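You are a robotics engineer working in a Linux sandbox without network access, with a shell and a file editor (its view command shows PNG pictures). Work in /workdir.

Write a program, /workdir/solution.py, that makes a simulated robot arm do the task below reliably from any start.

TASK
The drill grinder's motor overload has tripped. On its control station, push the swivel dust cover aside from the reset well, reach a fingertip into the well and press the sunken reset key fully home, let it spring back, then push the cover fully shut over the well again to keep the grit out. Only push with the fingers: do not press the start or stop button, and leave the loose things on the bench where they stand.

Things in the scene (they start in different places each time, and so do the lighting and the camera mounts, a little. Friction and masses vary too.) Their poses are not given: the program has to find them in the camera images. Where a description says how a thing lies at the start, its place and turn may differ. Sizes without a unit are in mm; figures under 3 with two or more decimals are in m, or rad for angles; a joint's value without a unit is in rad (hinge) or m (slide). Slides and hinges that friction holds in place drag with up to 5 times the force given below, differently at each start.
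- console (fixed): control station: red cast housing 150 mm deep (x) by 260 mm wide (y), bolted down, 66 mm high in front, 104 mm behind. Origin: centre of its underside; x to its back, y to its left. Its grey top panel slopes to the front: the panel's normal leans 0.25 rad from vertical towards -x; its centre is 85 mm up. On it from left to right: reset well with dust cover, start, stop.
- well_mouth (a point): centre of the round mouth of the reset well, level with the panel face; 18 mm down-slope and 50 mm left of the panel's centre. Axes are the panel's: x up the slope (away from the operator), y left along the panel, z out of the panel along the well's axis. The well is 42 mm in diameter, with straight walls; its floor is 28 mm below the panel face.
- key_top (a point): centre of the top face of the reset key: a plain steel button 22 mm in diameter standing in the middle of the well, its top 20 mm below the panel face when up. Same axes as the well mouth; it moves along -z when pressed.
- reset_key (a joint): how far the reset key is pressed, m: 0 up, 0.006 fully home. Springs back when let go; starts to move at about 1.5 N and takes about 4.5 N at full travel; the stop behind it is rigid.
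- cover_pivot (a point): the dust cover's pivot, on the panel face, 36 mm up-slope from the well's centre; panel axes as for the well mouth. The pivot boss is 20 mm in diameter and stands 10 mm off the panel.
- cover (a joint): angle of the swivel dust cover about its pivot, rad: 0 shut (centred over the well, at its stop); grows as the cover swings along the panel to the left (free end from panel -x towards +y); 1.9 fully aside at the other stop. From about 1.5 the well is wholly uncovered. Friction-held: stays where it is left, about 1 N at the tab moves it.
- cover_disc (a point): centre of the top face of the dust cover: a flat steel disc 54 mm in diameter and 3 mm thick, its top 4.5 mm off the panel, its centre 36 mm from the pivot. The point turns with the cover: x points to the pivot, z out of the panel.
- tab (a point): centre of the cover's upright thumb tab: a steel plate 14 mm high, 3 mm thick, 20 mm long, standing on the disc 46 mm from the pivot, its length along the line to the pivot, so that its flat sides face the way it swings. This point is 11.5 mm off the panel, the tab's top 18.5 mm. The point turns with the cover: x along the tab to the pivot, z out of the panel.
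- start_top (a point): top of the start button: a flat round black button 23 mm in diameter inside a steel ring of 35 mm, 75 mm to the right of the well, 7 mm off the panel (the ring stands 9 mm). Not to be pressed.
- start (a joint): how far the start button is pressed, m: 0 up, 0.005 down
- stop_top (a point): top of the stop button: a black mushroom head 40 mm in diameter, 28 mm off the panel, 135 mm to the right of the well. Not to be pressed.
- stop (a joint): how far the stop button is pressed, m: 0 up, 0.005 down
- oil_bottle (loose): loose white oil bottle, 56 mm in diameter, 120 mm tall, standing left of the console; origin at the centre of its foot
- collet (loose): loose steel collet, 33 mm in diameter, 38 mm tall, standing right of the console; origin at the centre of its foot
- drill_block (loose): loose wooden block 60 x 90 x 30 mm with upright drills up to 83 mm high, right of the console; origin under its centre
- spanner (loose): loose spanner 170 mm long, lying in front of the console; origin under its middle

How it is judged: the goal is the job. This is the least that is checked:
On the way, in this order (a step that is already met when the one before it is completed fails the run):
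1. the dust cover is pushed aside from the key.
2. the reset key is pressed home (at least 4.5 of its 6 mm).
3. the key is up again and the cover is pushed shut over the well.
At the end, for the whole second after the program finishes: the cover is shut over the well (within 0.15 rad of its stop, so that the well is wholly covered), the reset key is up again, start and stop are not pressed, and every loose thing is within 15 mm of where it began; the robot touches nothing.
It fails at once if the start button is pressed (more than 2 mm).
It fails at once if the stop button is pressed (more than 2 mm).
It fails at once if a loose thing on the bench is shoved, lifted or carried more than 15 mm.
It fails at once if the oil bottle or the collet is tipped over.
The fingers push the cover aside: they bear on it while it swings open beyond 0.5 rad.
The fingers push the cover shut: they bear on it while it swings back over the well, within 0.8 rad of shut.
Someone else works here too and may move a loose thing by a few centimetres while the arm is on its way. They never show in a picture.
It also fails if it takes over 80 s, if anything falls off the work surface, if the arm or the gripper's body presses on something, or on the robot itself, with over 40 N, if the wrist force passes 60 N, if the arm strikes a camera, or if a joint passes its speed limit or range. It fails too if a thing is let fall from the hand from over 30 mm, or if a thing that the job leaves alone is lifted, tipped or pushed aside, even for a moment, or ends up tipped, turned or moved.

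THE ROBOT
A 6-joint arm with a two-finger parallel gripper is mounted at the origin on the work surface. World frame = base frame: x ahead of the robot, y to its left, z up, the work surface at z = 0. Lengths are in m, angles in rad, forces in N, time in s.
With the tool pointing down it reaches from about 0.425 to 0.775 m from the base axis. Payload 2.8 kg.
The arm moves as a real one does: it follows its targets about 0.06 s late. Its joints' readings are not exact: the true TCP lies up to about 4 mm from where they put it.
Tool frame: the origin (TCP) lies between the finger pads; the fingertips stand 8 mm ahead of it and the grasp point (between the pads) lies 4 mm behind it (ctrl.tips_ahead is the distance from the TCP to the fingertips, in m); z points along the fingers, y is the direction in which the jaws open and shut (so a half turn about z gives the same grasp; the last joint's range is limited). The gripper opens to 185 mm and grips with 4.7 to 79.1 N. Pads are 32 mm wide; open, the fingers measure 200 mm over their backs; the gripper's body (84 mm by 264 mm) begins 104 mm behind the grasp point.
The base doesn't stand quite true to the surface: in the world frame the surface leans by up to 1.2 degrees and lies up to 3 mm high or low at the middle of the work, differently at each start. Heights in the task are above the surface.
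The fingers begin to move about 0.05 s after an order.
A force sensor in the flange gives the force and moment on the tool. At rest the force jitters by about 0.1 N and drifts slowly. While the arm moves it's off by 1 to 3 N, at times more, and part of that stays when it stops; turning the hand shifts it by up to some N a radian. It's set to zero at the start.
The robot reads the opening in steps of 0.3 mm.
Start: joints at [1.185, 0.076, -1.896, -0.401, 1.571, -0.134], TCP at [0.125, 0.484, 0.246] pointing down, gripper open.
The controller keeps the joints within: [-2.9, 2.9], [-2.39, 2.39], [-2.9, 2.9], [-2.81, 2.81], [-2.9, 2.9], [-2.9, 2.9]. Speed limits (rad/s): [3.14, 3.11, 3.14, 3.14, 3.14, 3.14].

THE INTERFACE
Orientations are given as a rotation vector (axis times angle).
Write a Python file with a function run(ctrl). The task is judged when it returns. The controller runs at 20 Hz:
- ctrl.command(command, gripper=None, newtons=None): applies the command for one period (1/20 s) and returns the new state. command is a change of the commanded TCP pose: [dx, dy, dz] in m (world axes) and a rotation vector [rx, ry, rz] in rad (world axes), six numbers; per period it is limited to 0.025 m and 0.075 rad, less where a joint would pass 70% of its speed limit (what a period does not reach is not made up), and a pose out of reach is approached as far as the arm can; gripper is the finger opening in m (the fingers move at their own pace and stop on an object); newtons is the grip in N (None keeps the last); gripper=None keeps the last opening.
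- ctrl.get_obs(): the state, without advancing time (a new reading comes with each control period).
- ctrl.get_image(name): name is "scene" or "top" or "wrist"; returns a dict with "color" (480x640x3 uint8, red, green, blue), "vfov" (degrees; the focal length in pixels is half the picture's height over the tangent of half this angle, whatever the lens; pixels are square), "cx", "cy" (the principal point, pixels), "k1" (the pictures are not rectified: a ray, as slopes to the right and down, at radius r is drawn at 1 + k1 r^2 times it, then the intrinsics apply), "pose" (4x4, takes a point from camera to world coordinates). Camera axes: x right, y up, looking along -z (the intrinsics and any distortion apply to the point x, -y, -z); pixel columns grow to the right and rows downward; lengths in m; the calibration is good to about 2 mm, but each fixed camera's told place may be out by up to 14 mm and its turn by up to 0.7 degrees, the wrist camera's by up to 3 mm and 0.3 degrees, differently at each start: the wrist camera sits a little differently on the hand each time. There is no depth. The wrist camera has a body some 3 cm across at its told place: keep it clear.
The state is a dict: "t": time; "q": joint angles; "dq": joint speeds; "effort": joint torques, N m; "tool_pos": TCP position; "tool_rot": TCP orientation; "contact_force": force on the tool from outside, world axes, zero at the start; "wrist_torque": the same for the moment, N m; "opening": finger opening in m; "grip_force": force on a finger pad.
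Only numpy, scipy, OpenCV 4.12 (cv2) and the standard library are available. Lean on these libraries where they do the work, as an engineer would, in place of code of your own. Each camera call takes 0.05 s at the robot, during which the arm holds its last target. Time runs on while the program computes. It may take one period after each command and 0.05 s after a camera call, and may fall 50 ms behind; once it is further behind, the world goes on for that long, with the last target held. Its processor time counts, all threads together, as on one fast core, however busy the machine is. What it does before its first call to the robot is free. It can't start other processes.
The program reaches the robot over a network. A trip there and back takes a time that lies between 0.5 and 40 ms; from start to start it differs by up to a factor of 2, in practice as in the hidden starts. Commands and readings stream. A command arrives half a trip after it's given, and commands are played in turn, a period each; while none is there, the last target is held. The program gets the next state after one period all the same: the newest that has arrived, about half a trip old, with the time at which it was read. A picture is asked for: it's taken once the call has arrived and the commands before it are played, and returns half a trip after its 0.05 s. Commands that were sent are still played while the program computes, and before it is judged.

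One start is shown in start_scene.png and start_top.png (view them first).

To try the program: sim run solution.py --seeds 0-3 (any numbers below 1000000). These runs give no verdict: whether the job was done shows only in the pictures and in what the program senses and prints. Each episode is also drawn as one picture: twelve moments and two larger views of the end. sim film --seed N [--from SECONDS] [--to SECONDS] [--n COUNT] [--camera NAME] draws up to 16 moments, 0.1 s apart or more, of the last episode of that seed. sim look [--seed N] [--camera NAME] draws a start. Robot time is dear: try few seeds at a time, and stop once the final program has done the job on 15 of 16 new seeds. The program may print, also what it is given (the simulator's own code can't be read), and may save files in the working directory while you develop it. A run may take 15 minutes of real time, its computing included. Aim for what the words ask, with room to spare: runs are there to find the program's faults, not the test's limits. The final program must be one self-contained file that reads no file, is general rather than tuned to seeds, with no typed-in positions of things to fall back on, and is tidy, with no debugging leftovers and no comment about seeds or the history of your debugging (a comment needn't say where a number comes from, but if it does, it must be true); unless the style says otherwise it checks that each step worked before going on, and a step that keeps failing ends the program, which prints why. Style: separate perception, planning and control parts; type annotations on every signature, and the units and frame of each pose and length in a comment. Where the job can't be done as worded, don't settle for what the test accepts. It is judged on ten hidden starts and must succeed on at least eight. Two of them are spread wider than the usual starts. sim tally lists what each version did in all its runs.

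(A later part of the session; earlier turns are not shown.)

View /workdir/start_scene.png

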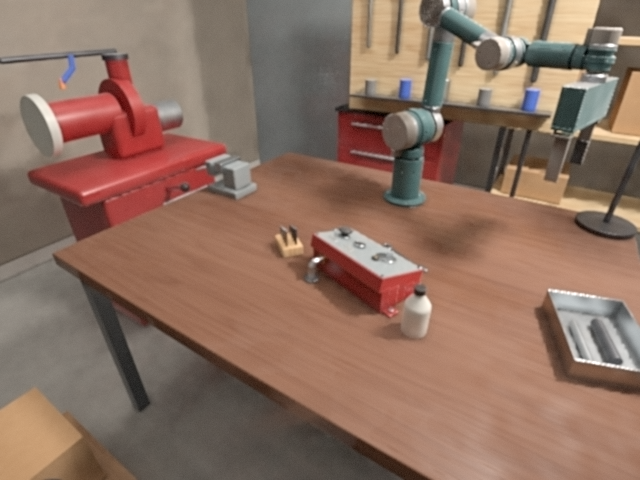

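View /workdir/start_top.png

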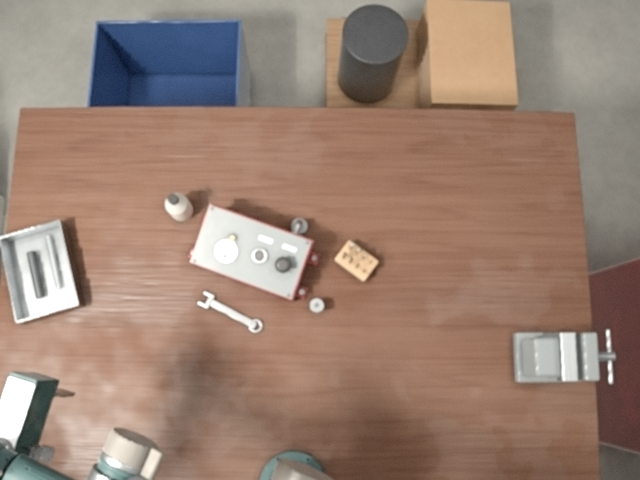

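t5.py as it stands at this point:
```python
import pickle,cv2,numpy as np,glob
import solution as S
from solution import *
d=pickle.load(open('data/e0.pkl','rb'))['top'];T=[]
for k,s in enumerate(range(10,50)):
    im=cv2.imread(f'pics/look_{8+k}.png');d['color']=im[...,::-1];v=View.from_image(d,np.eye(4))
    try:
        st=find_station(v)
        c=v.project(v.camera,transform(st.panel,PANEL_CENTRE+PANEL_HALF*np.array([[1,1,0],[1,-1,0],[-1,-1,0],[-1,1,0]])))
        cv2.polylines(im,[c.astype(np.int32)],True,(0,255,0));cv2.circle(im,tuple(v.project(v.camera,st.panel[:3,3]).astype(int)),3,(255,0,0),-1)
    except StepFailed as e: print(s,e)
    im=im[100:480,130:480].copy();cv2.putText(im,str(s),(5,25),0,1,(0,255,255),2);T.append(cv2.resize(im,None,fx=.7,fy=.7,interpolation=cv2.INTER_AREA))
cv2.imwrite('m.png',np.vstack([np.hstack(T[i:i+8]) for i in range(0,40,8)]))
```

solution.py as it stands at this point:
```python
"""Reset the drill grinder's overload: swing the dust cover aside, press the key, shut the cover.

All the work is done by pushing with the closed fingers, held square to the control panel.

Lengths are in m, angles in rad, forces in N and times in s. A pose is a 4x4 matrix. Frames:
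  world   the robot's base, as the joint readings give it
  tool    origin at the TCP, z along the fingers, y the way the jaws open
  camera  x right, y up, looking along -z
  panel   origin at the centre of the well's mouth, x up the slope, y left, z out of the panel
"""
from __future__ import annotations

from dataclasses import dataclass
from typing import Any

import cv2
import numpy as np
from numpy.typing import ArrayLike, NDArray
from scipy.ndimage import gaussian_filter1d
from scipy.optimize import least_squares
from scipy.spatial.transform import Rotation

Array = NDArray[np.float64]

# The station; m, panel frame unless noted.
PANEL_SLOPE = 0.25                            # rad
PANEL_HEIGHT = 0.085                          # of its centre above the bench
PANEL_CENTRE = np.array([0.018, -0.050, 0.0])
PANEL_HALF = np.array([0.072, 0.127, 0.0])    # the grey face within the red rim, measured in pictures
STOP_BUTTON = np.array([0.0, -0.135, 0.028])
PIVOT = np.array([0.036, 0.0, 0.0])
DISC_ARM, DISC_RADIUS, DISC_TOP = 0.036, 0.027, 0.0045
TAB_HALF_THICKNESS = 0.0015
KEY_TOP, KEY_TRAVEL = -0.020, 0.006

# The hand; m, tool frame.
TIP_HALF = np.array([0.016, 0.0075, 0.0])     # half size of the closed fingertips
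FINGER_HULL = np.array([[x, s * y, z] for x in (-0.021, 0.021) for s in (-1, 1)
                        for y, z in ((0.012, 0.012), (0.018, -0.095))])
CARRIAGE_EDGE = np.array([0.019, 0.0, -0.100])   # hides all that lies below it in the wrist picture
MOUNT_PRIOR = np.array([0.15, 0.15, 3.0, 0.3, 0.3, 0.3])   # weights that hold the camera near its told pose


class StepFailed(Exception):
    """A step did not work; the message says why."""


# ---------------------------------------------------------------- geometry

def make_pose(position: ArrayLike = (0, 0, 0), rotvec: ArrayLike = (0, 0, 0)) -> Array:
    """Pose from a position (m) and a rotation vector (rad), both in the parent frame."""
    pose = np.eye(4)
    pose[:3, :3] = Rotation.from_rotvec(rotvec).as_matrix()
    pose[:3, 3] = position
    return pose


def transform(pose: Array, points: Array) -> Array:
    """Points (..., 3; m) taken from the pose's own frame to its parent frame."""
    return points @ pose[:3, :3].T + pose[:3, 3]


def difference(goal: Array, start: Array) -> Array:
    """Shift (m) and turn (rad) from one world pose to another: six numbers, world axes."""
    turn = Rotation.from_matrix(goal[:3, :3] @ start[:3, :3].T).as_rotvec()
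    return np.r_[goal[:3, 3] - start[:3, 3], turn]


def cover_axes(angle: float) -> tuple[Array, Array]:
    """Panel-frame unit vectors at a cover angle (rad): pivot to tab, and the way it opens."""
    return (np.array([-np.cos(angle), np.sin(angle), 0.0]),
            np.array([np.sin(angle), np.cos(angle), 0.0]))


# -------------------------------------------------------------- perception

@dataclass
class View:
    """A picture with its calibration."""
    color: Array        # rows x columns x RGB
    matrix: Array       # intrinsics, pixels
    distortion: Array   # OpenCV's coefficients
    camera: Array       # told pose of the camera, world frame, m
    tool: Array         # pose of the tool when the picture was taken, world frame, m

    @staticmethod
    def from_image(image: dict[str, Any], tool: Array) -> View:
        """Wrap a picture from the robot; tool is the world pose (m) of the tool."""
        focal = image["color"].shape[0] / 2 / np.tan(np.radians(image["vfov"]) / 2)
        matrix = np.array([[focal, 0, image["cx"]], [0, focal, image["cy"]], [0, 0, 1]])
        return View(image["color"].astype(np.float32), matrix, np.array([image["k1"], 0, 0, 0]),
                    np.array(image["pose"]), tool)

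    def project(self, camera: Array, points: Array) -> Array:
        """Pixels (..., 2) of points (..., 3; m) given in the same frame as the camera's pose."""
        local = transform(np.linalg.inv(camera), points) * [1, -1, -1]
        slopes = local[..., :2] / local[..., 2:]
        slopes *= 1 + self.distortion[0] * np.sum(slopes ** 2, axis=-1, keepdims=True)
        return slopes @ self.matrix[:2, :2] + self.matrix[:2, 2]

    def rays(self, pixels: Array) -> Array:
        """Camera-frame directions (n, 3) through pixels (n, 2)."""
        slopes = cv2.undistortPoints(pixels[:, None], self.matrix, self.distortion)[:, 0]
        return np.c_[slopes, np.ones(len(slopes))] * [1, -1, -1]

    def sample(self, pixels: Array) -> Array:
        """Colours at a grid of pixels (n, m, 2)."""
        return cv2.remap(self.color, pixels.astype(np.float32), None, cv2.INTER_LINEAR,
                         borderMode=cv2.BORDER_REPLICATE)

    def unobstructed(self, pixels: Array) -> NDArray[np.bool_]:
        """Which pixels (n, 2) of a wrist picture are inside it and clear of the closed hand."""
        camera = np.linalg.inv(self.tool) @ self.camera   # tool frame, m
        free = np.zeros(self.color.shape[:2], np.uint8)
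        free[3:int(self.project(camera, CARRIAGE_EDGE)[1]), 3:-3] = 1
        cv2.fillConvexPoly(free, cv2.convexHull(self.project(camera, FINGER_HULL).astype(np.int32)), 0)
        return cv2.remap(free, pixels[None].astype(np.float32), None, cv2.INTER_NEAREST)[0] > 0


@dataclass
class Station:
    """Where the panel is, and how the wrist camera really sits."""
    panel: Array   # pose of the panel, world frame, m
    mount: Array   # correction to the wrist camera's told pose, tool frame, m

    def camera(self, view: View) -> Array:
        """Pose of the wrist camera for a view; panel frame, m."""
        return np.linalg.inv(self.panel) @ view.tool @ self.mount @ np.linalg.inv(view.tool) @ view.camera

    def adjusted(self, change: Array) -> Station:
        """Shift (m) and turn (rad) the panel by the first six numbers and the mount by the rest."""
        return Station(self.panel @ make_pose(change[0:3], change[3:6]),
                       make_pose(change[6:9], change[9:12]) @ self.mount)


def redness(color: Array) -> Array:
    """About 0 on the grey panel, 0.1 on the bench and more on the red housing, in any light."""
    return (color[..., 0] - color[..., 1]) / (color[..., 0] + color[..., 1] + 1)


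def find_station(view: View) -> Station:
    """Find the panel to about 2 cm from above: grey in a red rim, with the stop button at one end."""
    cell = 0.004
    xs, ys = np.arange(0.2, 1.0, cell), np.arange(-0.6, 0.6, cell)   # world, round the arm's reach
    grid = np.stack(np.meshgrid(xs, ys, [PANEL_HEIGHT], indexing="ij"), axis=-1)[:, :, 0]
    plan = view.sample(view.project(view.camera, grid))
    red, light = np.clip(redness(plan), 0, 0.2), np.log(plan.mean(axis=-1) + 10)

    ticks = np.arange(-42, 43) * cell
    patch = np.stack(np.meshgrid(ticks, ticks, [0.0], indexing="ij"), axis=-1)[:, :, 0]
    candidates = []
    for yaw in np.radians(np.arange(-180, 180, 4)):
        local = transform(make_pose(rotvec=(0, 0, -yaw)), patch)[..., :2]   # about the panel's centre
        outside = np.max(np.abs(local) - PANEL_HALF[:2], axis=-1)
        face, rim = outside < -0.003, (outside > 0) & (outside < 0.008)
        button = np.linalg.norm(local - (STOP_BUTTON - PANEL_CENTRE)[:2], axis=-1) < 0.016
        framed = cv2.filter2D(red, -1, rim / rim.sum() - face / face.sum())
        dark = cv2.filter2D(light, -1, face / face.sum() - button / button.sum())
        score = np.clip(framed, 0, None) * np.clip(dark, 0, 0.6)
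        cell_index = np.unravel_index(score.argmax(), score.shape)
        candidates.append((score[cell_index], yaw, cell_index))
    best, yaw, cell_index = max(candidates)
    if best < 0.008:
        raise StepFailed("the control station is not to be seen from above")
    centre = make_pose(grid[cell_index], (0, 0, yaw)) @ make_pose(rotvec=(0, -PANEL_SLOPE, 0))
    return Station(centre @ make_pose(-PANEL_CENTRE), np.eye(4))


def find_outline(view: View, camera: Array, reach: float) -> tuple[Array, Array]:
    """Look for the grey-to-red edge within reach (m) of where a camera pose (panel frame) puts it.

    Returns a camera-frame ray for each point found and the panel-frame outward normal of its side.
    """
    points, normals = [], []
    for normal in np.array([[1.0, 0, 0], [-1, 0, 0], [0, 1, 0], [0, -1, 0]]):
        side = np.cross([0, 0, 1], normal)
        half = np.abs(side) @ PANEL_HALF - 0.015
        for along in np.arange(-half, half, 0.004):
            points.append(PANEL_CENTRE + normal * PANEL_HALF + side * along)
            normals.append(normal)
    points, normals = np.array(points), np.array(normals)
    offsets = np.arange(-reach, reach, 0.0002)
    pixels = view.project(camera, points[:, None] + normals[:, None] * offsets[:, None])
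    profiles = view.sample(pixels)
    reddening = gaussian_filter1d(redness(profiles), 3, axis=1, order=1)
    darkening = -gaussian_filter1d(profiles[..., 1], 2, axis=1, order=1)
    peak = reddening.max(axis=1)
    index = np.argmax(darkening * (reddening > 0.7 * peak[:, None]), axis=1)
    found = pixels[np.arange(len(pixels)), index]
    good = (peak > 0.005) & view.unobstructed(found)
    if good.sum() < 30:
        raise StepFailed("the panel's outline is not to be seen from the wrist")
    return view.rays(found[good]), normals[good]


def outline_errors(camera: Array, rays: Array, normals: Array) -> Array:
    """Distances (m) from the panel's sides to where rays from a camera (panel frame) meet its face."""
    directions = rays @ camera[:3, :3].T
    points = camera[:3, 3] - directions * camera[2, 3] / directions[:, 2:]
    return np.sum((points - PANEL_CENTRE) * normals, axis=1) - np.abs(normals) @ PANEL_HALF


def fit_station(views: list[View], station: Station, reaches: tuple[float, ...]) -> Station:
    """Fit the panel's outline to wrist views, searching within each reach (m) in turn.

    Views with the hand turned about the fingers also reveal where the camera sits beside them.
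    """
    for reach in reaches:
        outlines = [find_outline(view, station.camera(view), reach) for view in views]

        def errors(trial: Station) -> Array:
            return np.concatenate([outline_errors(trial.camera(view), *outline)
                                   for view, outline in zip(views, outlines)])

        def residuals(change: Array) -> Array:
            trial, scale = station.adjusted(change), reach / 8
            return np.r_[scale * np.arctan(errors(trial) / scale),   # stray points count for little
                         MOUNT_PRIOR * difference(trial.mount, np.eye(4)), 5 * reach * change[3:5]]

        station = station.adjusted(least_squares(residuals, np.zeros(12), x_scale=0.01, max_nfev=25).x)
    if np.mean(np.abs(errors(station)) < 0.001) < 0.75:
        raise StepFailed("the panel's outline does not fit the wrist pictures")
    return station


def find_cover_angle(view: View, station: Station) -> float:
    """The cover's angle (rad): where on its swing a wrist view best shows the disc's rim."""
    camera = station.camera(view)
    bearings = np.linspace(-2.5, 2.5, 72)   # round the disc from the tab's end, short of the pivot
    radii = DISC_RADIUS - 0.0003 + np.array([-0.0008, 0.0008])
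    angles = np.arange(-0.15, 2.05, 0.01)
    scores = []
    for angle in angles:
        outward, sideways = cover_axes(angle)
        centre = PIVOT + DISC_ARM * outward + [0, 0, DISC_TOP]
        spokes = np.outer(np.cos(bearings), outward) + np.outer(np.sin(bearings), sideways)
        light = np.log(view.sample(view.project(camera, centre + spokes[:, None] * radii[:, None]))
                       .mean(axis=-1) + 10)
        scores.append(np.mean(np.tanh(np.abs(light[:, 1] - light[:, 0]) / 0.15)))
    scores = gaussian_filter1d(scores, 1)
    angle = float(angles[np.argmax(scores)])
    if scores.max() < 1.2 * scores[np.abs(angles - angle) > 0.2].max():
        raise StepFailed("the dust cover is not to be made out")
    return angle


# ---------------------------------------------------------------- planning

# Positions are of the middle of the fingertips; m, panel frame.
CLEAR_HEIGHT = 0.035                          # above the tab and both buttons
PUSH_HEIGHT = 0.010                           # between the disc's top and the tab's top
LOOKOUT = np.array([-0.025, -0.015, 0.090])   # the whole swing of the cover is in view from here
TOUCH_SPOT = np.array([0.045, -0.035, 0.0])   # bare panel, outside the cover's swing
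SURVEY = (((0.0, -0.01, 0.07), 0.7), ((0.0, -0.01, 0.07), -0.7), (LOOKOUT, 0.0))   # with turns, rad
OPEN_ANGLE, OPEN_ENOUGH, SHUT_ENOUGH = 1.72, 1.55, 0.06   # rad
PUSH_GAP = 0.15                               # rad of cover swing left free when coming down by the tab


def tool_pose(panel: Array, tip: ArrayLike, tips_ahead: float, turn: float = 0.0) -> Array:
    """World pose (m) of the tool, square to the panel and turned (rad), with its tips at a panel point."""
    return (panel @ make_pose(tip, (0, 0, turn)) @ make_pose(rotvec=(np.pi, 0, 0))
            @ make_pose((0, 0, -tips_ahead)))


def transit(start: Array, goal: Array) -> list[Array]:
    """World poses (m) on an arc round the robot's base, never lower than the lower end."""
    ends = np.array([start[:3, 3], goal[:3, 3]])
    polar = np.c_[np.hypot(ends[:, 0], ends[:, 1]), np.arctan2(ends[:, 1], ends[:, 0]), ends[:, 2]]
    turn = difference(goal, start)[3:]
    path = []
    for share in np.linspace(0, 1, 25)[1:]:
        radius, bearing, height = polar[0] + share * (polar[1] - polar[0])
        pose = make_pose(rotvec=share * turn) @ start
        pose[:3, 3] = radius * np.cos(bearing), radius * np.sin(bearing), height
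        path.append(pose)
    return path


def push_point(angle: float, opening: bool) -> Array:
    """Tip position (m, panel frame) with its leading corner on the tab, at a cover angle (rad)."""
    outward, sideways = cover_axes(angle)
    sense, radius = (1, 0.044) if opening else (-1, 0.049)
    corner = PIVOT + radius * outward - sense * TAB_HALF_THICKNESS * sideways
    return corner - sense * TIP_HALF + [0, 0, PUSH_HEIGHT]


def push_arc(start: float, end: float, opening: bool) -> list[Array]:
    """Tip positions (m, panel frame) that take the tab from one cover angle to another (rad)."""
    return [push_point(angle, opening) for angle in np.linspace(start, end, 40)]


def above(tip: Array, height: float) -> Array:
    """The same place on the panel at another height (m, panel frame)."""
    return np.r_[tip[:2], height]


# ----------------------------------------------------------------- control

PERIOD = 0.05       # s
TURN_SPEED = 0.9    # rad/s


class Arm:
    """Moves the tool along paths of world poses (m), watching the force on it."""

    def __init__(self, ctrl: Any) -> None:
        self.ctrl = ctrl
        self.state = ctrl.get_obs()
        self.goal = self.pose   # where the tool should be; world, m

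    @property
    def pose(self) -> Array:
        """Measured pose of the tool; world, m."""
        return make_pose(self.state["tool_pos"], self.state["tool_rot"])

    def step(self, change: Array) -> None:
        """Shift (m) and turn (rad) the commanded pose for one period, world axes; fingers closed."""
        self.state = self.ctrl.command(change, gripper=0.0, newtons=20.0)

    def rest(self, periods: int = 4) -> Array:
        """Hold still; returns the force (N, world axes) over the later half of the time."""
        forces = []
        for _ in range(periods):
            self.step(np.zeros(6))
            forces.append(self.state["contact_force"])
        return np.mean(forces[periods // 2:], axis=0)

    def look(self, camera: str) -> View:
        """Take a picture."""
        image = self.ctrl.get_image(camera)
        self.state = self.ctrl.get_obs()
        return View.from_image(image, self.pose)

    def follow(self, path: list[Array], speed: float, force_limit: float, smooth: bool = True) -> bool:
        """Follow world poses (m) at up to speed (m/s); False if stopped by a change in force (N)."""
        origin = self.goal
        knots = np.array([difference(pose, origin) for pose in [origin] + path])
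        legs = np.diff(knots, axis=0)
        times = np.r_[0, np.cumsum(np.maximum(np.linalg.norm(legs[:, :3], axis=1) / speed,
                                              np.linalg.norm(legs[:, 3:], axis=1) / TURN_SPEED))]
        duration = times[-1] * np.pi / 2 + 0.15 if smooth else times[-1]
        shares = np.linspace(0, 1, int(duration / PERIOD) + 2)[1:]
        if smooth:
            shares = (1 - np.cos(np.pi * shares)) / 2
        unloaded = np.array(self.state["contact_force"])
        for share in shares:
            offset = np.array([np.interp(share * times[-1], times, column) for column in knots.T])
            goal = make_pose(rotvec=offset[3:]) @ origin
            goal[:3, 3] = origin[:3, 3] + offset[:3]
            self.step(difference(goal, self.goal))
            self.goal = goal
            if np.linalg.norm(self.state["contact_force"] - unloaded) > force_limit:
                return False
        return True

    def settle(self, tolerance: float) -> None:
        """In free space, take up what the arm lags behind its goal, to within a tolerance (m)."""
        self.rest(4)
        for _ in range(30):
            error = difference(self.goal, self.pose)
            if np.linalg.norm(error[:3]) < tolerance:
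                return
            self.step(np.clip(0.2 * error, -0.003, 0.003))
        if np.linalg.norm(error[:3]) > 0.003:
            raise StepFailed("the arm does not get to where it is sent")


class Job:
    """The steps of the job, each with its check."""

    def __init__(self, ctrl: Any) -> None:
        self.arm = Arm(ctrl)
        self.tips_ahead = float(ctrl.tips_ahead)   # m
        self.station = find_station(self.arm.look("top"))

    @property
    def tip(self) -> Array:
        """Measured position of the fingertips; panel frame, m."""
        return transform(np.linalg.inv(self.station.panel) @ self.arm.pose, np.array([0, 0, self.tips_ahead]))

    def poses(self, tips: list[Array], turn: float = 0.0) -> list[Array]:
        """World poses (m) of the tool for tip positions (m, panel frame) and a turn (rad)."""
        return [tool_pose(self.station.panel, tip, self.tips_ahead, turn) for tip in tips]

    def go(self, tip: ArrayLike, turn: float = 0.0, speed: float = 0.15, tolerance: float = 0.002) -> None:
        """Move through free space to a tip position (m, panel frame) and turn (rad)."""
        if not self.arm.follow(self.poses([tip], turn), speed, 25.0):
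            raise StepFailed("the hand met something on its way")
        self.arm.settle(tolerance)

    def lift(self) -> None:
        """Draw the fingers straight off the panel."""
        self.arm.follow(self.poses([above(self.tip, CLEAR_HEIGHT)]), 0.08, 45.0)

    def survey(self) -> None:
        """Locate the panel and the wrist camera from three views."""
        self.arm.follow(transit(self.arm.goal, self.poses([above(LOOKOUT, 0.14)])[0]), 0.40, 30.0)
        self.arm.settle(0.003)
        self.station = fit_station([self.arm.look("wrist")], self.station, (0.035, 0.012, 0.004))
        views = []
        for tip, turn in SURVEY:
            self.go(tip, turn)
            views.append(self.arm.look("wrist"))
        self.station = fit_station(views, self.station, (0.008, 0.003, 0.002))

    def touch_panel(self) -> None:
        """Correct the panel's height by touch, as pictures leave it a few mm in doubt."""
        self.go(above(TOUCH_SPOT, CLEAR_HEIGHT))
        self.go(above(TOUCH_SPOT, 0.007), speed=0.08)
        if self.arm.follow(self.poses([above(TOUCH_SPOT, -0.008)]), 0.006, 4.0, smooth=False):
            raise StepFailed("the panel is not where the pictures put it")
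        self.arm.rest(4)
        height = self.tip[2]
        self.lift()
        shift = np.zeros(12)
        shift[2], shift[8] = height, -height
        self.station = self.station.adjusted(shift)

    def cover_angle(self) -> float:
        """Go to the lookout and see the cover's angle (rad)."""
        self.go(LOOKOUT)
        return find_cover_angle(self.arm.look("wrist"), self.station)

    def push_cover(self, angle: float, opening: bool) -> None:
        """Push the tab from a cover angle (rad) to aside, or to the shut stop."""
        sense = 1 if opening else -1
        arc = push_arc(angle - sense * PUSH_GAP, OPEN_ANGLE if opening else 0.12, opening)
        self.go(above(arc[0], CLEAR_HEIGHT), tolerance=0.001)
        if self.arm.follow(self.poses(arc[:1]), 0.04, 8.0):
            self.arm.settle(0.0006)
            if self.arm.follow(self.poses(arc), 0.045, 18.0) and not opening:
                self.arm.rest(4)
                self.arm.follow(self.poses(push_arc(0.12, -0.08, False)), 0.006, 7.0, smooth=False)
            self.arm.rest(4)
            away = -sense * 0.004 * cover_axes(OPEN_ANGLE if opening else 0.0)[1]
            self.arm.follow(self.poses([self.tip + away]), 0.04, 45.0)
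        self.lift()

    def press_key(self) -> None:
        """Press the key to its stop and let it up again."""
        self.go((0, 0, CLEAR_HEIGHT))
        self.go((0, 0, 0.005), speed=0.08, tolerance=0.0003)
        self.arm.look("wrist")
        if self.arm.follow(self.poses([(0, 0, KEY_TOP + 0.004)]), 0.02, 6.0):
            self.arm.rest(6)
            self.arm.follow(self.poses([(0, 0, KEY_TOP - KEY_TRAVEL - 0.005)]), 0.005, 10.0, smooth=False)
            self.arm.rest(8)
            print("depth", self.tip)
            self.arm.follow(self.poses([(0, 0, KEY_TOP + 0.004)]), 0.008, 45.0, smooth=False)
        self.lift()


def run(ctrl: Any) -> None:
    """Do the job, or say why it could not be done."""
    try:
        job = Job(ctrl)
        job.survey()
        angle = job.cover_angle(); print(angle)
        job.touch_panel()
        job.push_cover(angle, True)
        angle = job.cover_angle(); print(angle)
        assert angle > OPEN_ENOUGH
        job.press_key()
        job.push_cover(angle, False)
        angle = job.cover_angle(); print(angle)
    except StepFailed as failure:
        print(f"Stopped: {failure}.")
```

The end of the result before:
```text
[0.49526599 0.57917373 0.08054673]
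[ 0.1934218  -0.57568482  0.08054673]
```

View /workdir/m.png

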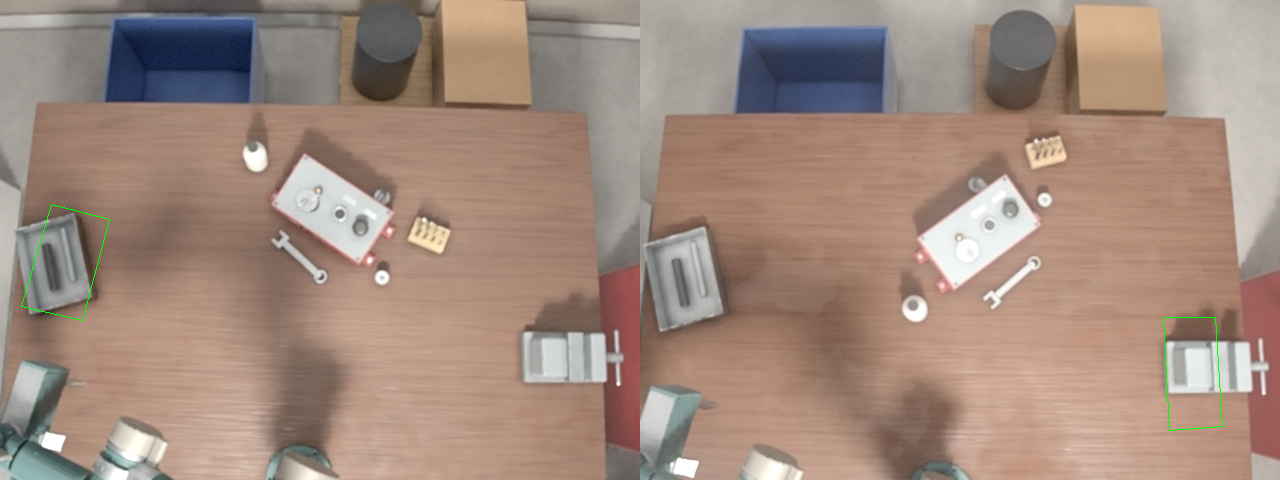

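```bash
cd /workdir; python3 - <<'E'
s=open('solution.py').read()
s=s.replace("STOP_BUTTON = np.array([0.0, -0.135, 0.028])","BUTTONS = np.array([[0.0, -0.075, 0.007], [0.0, -0.135, 0.028]])   # start, stop\nSIDE_NORMALS = np.array([[1.0, 0, 0], [-1, 0, 0], [0, 1, 0], [0, -1, 0]])")
s=s.replace("for normal in np.array([[1.0, 0, 0], [-1, 0, 0], [0, 1, 0], [0, -1, 0]]):","for normal in SIDE_NORMALS:")
a=s.index("def find_station");b=s.index("def find_outline")
s=s[:a]+'''def find_station(view: View) -> Station:
    """Find the panel to about 2 cm from above: grey, red on all four sides, two black buttons on it."""
    cell = 0.004
    xs, ys = np.arange(0.1, 1.0, cell), np.arange(-0.65, 0.65, cell)   # world, round the arm's reach
    grid = np.stack(np.meshgrid(xs, ys, [PANEL_HEIGHT], indexing="ij"), axis=-1)[:, :, 0]
    plan = view.sample(view.project(view.camera, grid))
    red, light = np.clip(redness(plan), 0, 0.2), np.log(plan.mean(axis=-1) + 10)
    spots = cv2.morphologyEx(cv2.blur(light, (3, 3)), cv2.MORPH_BLACKHAT, np.ones((13, 13)))
    spots = np.clip(cv2.dilate(spots, np.ones((7, 7))), 0, 0.3)   # widened, as parallax shifts the buttons

    def mean_over(image: Array, mask: NDArray[np.bool_]) -> Array:
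        return cv2.filter2D(image, -1, mask / mask.sum(), borderType=cv2.BORDER_CONSTANT)

    ticks = np.arange(-42, 43) * cell
    patch = np.stack(np.meshgrid(ticks, ticks, [0.0], indexing="ij"), axis=-1)[:, :, 0]
    candidates = []
    for yaw in np.radians(np.arange(-90, 91, 4)):   # any turn with its front towards the robot
        local = transform(make_pose(rotvec=(0, 0, -yaw)), patch)   # about the panel's centre
        outside = np.max(np.abs(local[..., :2]) - PANEL_HALF[:2], axis=-1)
        rims = [mean_over(red, (outside < 0.008) & (local @ normal > np.abs(normal) @ PANEL_HALF))
                for normal in SIDE_NORMALS]
        framed = (np.min(rims, axis=0) + np.mean(rims, axis=0)) / 2 - 2 * mean_over(red, outside < -0.003)
        buttons = [mean_over(spots, np.linalg.norm((local + PANEL_CENTRE - button)[..., :2], axis=-1) < cell)
                   for button in BUTTONS]
        score = framed * np.min(buttons, axis=0)
        cell_index = np.unravel_index(score.argmax(), score.shape)
        candidates.append((score[cell_index], yaw, cell_index))
    best, yaw, cell_index = max(candidates)
    if best < 0.005:
        raise StepFailed("the control station is not to be seen from above")
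    centre = make_pose(grid[cell_index], (0, 0, yaw)) @ make_pose(rotvec=(0, -PANEL_SLOPE, 0))
    return Station(centre @ make_pose(-PANEL_CENTRE), np.eye(4))


'''+s[b:]

a=s.index("# ---------------------------------------------------------------- planning")
s=s[:a]+'''# ---------------------------------------------------------------- planning

# Positions are of the middle of the fingertips; m, panel frame.
CLEAR_HEIGHT = 0.035                          # above the tab and both buttons
PUSH_HEIGHT = 0.010                           # between the disc's top and the tab's top
TOUCH_SPOT = np.array([0.045, -0.035, 0.0])   # bare panel, outside the cover's swing
# The cover's whole swing is in view from each of these; each catches the light differently.
LOOKOUTS = np.array([[-0.025, -0.015, 0.090], [-0.015, 0.060, 0.090], [0.0, -0.060, 0.130]])
SURVEY = (((0.0, -0.01, 0.07), 0.7), ((0.0, -0.01, 0.07), -0.7), (LOOKOUTS[0], 0.0))   # with turns, rad
# Cover angles, rad.
OPEN_ANGLE, OPEN_ENOUGH = 1.72, 1.55
NEARLY_SHUT, SHUT_ENOUGH, PAST_SHUT = 0.12, 0.06, -0.10
PUSH_GAP = 0.15                               # swing left free when coming down beside the tab


def tool_pose(panel: Array, tip: ArrayLike, tips_ahead: float, turn: float = 0.0) -> Array:
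    """World pose (m) of the tool, square to the panel and turned (rad), with its tips at a panel point."""
    return (panel @ make_pose(tip, (0, 0, turn)) @ make_pose(rotvec=(np.pi, 0, 0))
            @ make_pose((0, 0, -tips_ahead)))


def transit(start: Array, goal: Array) -> list[Array]:
    """World poses (m) on an arc round the robot's base, never lower than the lower end."""
    ends = np.array([start[:3, 3], goal[:3, 3]])
    polar = np.c_[np.hypot(ends[:, 0], ends[:, 1]), np.arctan2(ends[:, 1], ends[:, 0]), ends[:, 2]]
    turn = difference(goal, start)[3:]
    path = []
    for share in np.linspace(0, 1, 25)[1:]:
        radius, bearing, height = polar[0] + share * (polar[1] - polar[0])
        pose = make_pose(rotvec=share * turn) @ start
        pose[:3, 3] = radius * np.cos(bearing), radius * np.sin(bearing), height
        path.append(pose)
    return path


def push_arc(start: float, end: float, sense: int) -> list[Array]:
    """Tip positions (m, panel frame) that take the tab between two cover angles (rad).

    The fingers' leading corner bears on the tab's flat side; sense is 1 to open and -1 to shut.
    """
    radius = 0.044 if sense > 0 else 0.049   # when shutting, the fingers trail towards the pivot boss
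    arc = []
    for angle in np.linspace(start, end, 40):
        outward, sideways = cover_axes(angle)
        corner = PIVOT + radius * outward - sense * TAB_HALF_THICKNESS * sideways
        arc.append(corner - sense * TIP_HALF + [0, 0, PUSH_HEIGHT])
    return arc


def off_the_tab(tip: Array, sense: int) -> Array:
    """A tip position (m, panel frame) just back from the tab that is being pushed in a sense."""
    corner = tip + sense * TIP_HALF - PIVOT
    return tip - sense * 0.005 * cover_axes(np.arctan2(corner[1], -corner[0]))[1]


def above(tip: ArrayLike, height: float) -> Array:
    """The same place on the panel at another height (m, panel frame)."""
    return np.r_[tip[:2], height]


# ----------------------------------------------------------------- control

PERIOD = 0.05       # s
TURN_SPEED = 0.9    # rad/s
CREEP = 0.003       # m/s, towards a rigid stop
TRIES = 3
WELL = np.zeros(3)  # m, panel frame


class Arm:
    """Moves the tool along paths of world poses (m), watching the force on it."""

    def __init__(self, ctrl: Any) -> None:
        self.ctrl = ctrl
        self.state = ctrl.get_obs()
        self.goal = self.pose   # where the tool should be; world, m

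    @property
    def pose(self) -> Array:
        """Measured pose of the tool; world, m."""
        return make_pose(self.state["tool_pos"], self.state["tool_rot"])

    def step(self, change: Array) -> None:
        """Shift (m) and turn (rad) the commanded pose for one period, world axes; fingers closed."""
        self.state = self.ctrl.command(change, gripper=0.0, newtons=20.0)

    def rest(self, periods: int = 4) -> Array:
        """Hold still; returns the force (N, world axes) over the later half of the time."""
        forces = []
        for _ in range(periods):
            self.step(np.zeros(6))
            forces.append(self.state["contact_force"])
        return np.mean(forces[periods // 2:], axis=0)

    def look(self, camera: str) -> View:
        """Take a picture."""
        image = self.ctrl.get_image(camera)
        self.state = self.ctrl.get_obs()
        return View.from_image(image, self.pose)

    def follow(self, path: list[Array], speed: float, force_limit: float) -> bool:
        """Follow world poses (m) at up to a speed (m/s); False if stopped by a change in force (N)."""
        origin = self.goal
        knots = np.array([difference(pose, origin) for pose in [origin] + path])
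        legs = np.diff(knots, axis=0)
        times = np.r_[0, np.cumsum(np.maximum(np.linalg.norm(legs[:, :3], axis=1) / speed,
                                              np.linalg.norm(legs[:, 3:], axis=1) / TURN_SPEED))]
        eased = speed > 0.02
        duration = times[-1] * np.pi / 2 + 0.15 if eased else times[-1]
        shares = np.linspace(0, 1, int(duration / PERIOD) + 2)[1:]
        if eased:
            shares = (1 - np.cos(np.pi * shares)) / 2
        initial_force = np.array(self.state["contact_force"])
        for share in shares:
            offset = np.array([np.interp(share * times[-1], times, column) for column in knots.T])
            goal = make_pose(rotvec=offset[3:]) @ origin
            goal[:3, 3] = origin[:3, 3] + offset[:3]
            self.step(difference(goal, self.goal))
            self.goal = goal
            if np.linalg.norm(self.state["contact_force"] - initial_force) > force_limit:
                return False
        return True

    def settle(self) -> None:
        """Come to rest in free space, and make up any motion that the controller cut short.

        Small errors are left alone: they come from joint friction and fade during the next move.
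        """
        for _ in range(6):
            self.rest(5)
            error = difference(self.goal, self.pose)
            if np.linalg.norm(error[:3]) < 0.004:
                return
            for _ in range(5):
                self.step(np.clip(error / 10, -0.01, 0.01))
        raise StepFailed("the arm does not get to where it is sent")


def insist(what: str, step: Callable[[], Result]) -> Result:
    """Do a step, trying again if it fails; give up if it keeps failing."""
    for _ in range(TRIES):
        try:
            return step()
        except StepFailed as failure:
            print(f"Trying to {what}: {failure}.")
    raise StepFailed(f"could not {what} in {TRIES} tries")


class Job:
    """The steps of the job, each with its check."""

    def __init__(self, arm: Arm, station: Station) -> None:
        self.arm = arm
        self.station = station
        self.tips_ahead = float(arm.ctrl.tips_ahead)   # m
        self.angle = 0.0                               # the cover's, as last seen; rad

    @property
    def tip(self) -> Array:
        """Measured position of the fingertips; panel frame, m."""
        return transform(np.linalg.inv(self.station.panel) @ self.arm.pose, np.array([0, 0, self.tips_ahead]))

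    def move(self, tips: list[ArrayLike], speed: float, force_limit: float, turn: float = 0.0) -> bool:
        """Pass through tip positions (m, panel frame; m/s, rad); False if stopped by a force (N)."""
        path = [tool_pose(self.station.panel, tip, self.tips_ahead, turn) for tip in tips]
        return self.arm.follow(path, speed, force_limit)

    def go(self, tip: ArrayLike, turn: float = 0.0) -> None:
        """Move through free space to a tip position (m, panel frame) and turn (rad)."""
        if not self.move([tip], 0.15, 20.0, turn):
            raise StepFailed("the hand met something on its way")
        self.arm.settle()

    def lift(self, spot: Array) -> None:
        """Draw the fingers straight up from a spot (m, panel frame)."""
        self.move([above(spot, CLEAR_HEIGHT)], 0.08, np.inf)

    def normal_force(self) -> float:
        """Rest, and read the force (N) that pushes the fingers off the panel, offset included."""
        return float(self.arm.rest(8) @ self.station.panel[:3, 2])

    def approach(self) -> None:
        """Bring the hand over the station, high above everything on the bench."""
        over = tool_pose(self.station.panel, above(LOOKOUTS[0], 0.14), self.tips_ahead)
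        if not self.arm.follow(transit(self.arm.goal, over), 0.40, 30.0):
            raise StepFailed("the hand met something on its way")
        self.arm.settle()
        self.station = fit_station([self.arm.look("wrist")], self.station, (0.035, 0.012, 0.004))

    def survey(self) -> None:
        """Locate the panel and the wrist camera from three views, then the panel's height by touch."""
        views = []
        for tip, turn in SURVEY:
            self.go(tip, turn)
            views.append(self.arm.look("wrist"))
        self.station = fit_station(views, self.station, (0.008, 0.003, 0.002))

        self.go(above(TOUCH_SPOT, CLEAR_HEIGHT))
        try:
            if not self.move([above(TOUCH_SPOT, 0.007)], 0.06, 8.0):
                raise StepFailed("the panel is higher than the pictures put it")
            self.arm.rest()
            if self.move([above(TOUCH_SPOT, -0.008)], CREEP, 4.0):
                raise StepFailed("the panel is lower than the pictures put it")
            height = self.tip[2]
        finally:
            self.lift(TOUCH_SPOT)
        self.station = self.station.raised(height)

    def inspect_cover(self) -> None:
        """See the cover's angle, from the first lookout that shows it clearly."""
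        for lookout in LOOKOUTS:
            self.go(lookout)
            angle = find_cover_angle(self.arm.look("wrist"), self.station)
            if angle is not None:
                self.angle = angle
                return
        raise StepFailed("the dust cover is not to be made out")

    def push_cover(self, end: float, sense: int) -> None:
        """Push the tab to a cover angle (rad), and on to the stop if shutting; then see the result."""
        arc = push_arc(self.angle - sense * PUSH_GAP, end, sense)
        self.go(above(arc[0], CLEAR_HEIGHT))
        spot = arc[0]
        if self.move([spot], 0.04, 6.0):
            self.arm.rest()
            if self.move(arc, 0.045, 20.0) and sense < 0:
                self.arm.rest()
                self.move(push_arc(end, PAST_SHUT, sense), 2 * CREEP, 7.0)
            self.arm.rest()
            spot = off_the_tab(above(self.tip, PUSH_HEIGHT), sense)
            self.move([spot], 0.04, np.inf)
        self.lift(spot)
        self.inspect_cover()

    def open_cover(self) -> None:
        """Push the cover clear of the well."""
        self.push_cover(OPEN_ANGLE, 1)
        if self.angle < OPEN_ENOUGH:
            raise StepFailed(f"the cover is only open by {self.angle:.2f} rad")
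        print(f"Cover aside, at {self.angle:.2f} rad.")

    def shut_cover(self) -> None:
        """Push the cover back to its stop."""
        self.push_cover(NEARLY_SHUT, -1)
        if self.angle > SHUT_ENOUGH:
            raise StepFailed(f"the cover is still open by {self.angle:.2f} rad")
        print(f"Cover shut, at {self.angle:.2f} rad.")

    def stroke_key(self) -> None:
        """From above the well, press the key to its stop and feel it follow the fingers back up."""
        home, clear = KEY_TOP - KEY_TRAVEL, KEY_TOP + 0.004   # heights; m, panel frame
        if not (self.move([above(WELL, 0.012)], 0.06, 8.0) and self.move([above(WELL, clear)], 0.012, 6.0)):
            raise StepFailed(f"the fingers caught on the well at a height of {self.tip[2] * 1000:.0f} mm")
        self.arm.rest()
        if self.move([above(WELL, home - 0.004)], CREEP, 10.0):
            raise StepFailed("the key's stop was not felt")
        self.arm.rest()
        travel = KEY_TOP - self.tip[2]
        if abs(travel - KEY_TRAVEL) > 0.001:
            raise StepFailed(f"the fingers stopped after {travel * 1000:.1f} mm of the key's travel")
        self.move([above(WELL, KEY_TOP - 0.002)], 0.008, np.inf)
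        spring = self.normal_force()
        self.move([above(WELL, clear)], 0.008, np.inf)
        spring -= self.normal_force()
        if spring < 0.8:
            raise StepFailed("the key did not spring back")
        print(f"Key pressed {travel * 1000:.1f} mm to its stop; it came back with {spring:.1f} N.")

    def press_key(self) -> None:
        """Press the key; after a miss, measure the panel afresh for the next try."""
        self.go(above(WELL, CLEAR_HEIGHT))
        try:
            self.stroke_key()
        except StepFailed:
            self.lift(WELL)
            self.survey()
            raise
        self.lift(WELL)


def run(ctrl: Any) -> None:
    """Do the job, or say why it could not be done."""
    arm = Arm(ctrl)
    try:
        job = Job(arm, insist("find the station", lambda: find_station(arm.look("top"))))
        insist("reach the station", job.approach)
        insist("measure the panel", job.survey)
        insist("see the cover", job.inspect_cover)
        insist("push the cover aside", job.open_cover)
        insist("press the reset key", job.press_key)
        insist("push the cover shut", job.shut_cover)
    except StepFailed as failure:
        print(f"Stopped: {failure}.")
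'''
s=s.replace("from dataclasses import dataclass\nfrom typing import Any","from collections.abc import Callable\nfrom dataclasses import dataclass\nfrom typing import Any, TypeVar")
s=s.replace("Array = NDArray[np.float64]\n","Array = NDArray[np.floating]\nResult = TypeVar(\"Result\")\n")
s=s.replace('''@ self.mount)

''','''@ self.mount)

    def raised(self, height: float) -> Station:
        """Lift the panel (m, along its normal) and the camera with it, so that the pictures still fit."""
        return Station(self.panel @ make_pose((0, 0, height)), make_pose((0, 0, -height)) @ self.mount)

''',1)
s=s.replace('''station: Station) -> float:
    """The cover's angle (rad): where on its swing a wrist view best shows the disc's rim."""''','''station: Station) -> float | None:
    """The cover's angle (rad): where on its swing a wrist view shows the disc's rim; None if unclear."""''')
s=s.replace('''    if scores.max() < 1.2 * scores[np.abs(angles - angle) > 0.2].max():
        raise StepFailed("the dust cover is not to be made out")
    return angle''','''    rival = scores[np.abs(angles - angle) > 0.2].max()
    return angle if scores.max() > 1.2 * rival else None''')
open('solution.py','w').write(s)
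E
cat > t7.py <<'E'
import pickle,cv2,numpy as np,time
src=open('solution.py').read().replace("    if best < 0.005","    LOG.append(best)\n    if best < 0.005").replace("        cell_index = np.unravel","        SC.append(score)\n        cell_index = np.unravel")
import sys,types
m=types.ModuleType('m');sys.modules['m']=m;m.LOG=[];m.SC=[];exec(src,m.__dict__)
d=pickle.load(open('data/e0.pkl','rb'))['top']
for k in list(range(1,7))+list(range(8,48)):
    d['color']=cv2.imread(f'pics/look_{k}.png')[...,::-1];m.SC.clear();t=time.time();st=m.find_station(m.View.from_image(d,np.eye(4)));t=time.time()-t
    S=np.max(m.SC,0);i,j=np.unravel_index(S.argmax(),S.shape);S[max(i-25,0):i+25,max(j-25,0):j+25]=0
    print(k+2 if k>7 else k,'%.4f %.4f'%(m.LOG[-1],S.max()),st.panel[:2,3].round(2),round(np.arctan2(st.panel[1,0],st.panel[0,0]),2),round(t,2))
E
python3 t7.py; python3 t5.py
```

View /workdir/m.png

```text
1 0.0277 0.0046 [0.62 0.2 ] 0.45 1.07
2 0.0372 0.0070 [0.46 0.11] -0.1 1.11
3 0.0318 0.0038 [ 0.59 -0.02] 0.03 1.03
4 0.0371 0.0013 [0.59 0.04] -0.45 1.16
5 0.0265 0.0035 [0.62 0.22] -0.24 1.2
6 0.0230 0.0009 [0.61 0.02] -0.45 1.2
10 0.0295 0.0018 [ 0.62 -0.06] -0.59 1.15
11 0.0358 0.0022 [0.5  0.06] -0.66 1.11
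12 0.0290 0.0026 [0.39 0.28] 0.1 1.21
13 0.0198 0.0024 [0.66 0.25] -0.45 1.23
14 0.0219 0.0009 [ 0.62 -0.09] -0.24 1.19
15 0.0305 0.0030 [0.65 0.17] -0.45 1.16
16 0.0355 0.0053 [0.44 0.01] -0.1 1.11
17 0.0218 0.0018 [0.68 0.02] -0.17 1.14
18 0.0295 0.0057 [ 0.68 -0.01] -0.66 1.03
19 0.0286 0.0015 [0.61 0.17] -0.45 1.08
20 0.0328 0.0012 [0.57 0.08] -0.03 1.17
21 0.0248 0.0040 [0.48 0.08] -0.03 1.2
22 0.0290 0.0059 [ 0.53 -0.06] 0.31 1.2
23 0.0245 0.0022 [ 0.68 -0.04] -0.31 1.23
24 0.0291 0.0050 [0.62 0.03] -0.17 1.15
25 0.0251 0.0017 [ 0.51 -0.04] 0.03 1.21
26 0.0269 0.0051 [ 0.62 -0.11] 0.17 1.09
27 0.0254 0.0056 [0.67 0.01] -0.45 1.14
28 0.0337 0.0044 [0.47 0.19] -0.31 1.05
29 0.0294 0.0065 [0.53 0.15] 0.1 0.99
30 0.0303 0.0021 [ 0.46 -0.06] 0.17 1.1
31 0.0359 0.0021 [0.57 0.08] 0.24 1.15
32 0.0236 0.0028 [0.6  0.18] -0.24 1.14
33 0.0264 0.0031 [0.68 0.02] -0.59 1.13
34 0.0302 0.0017 [0.43 0.19] -0.17 1.16
35 0.0221 0.0046 [ 0.56 -0.05] 0.59 1.14
36 0.0298 0.0033 [ 0.53 -0.01] -0.31 1.21
37 0.0329 0.0068 [ 0.61 -0.05] -0.17 1.16
38 0.0276 0.0046 [ 0.45 -0.  ] 0.1 1.16
39 0.0353 0.0068 [0.58 0.14] 0.17 1.07
40 0.0302 0.0031 [0.55 0.07] -0.52 1.01
41 0.0141 0.0022 [0.7  0.05] -0.17 1.03
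42 0.0205 0.0024 [ 0.64 -0.02] 0.03 1.1
43 0.0301 0.0023 [ 0.6  -0.16] -0.03 1.12
44 0.0386 0.0071 [ 0.41 -0.11] 0.38 1.2
45 0.0286 0.0016 [0.58 0.02] 0.03 1.16
46 0.0295 0.0039 [ 0.62 -0.06] 0.03 1.12
47 0.0189 0.0064 [0.6  0.22] 0.17 1.12
48 0.0329 0.0056 [0.48 0.1 ] 0.52 1.14
49 0.0331 0.0026 [0.58 0.07] 0.31 1.16
```

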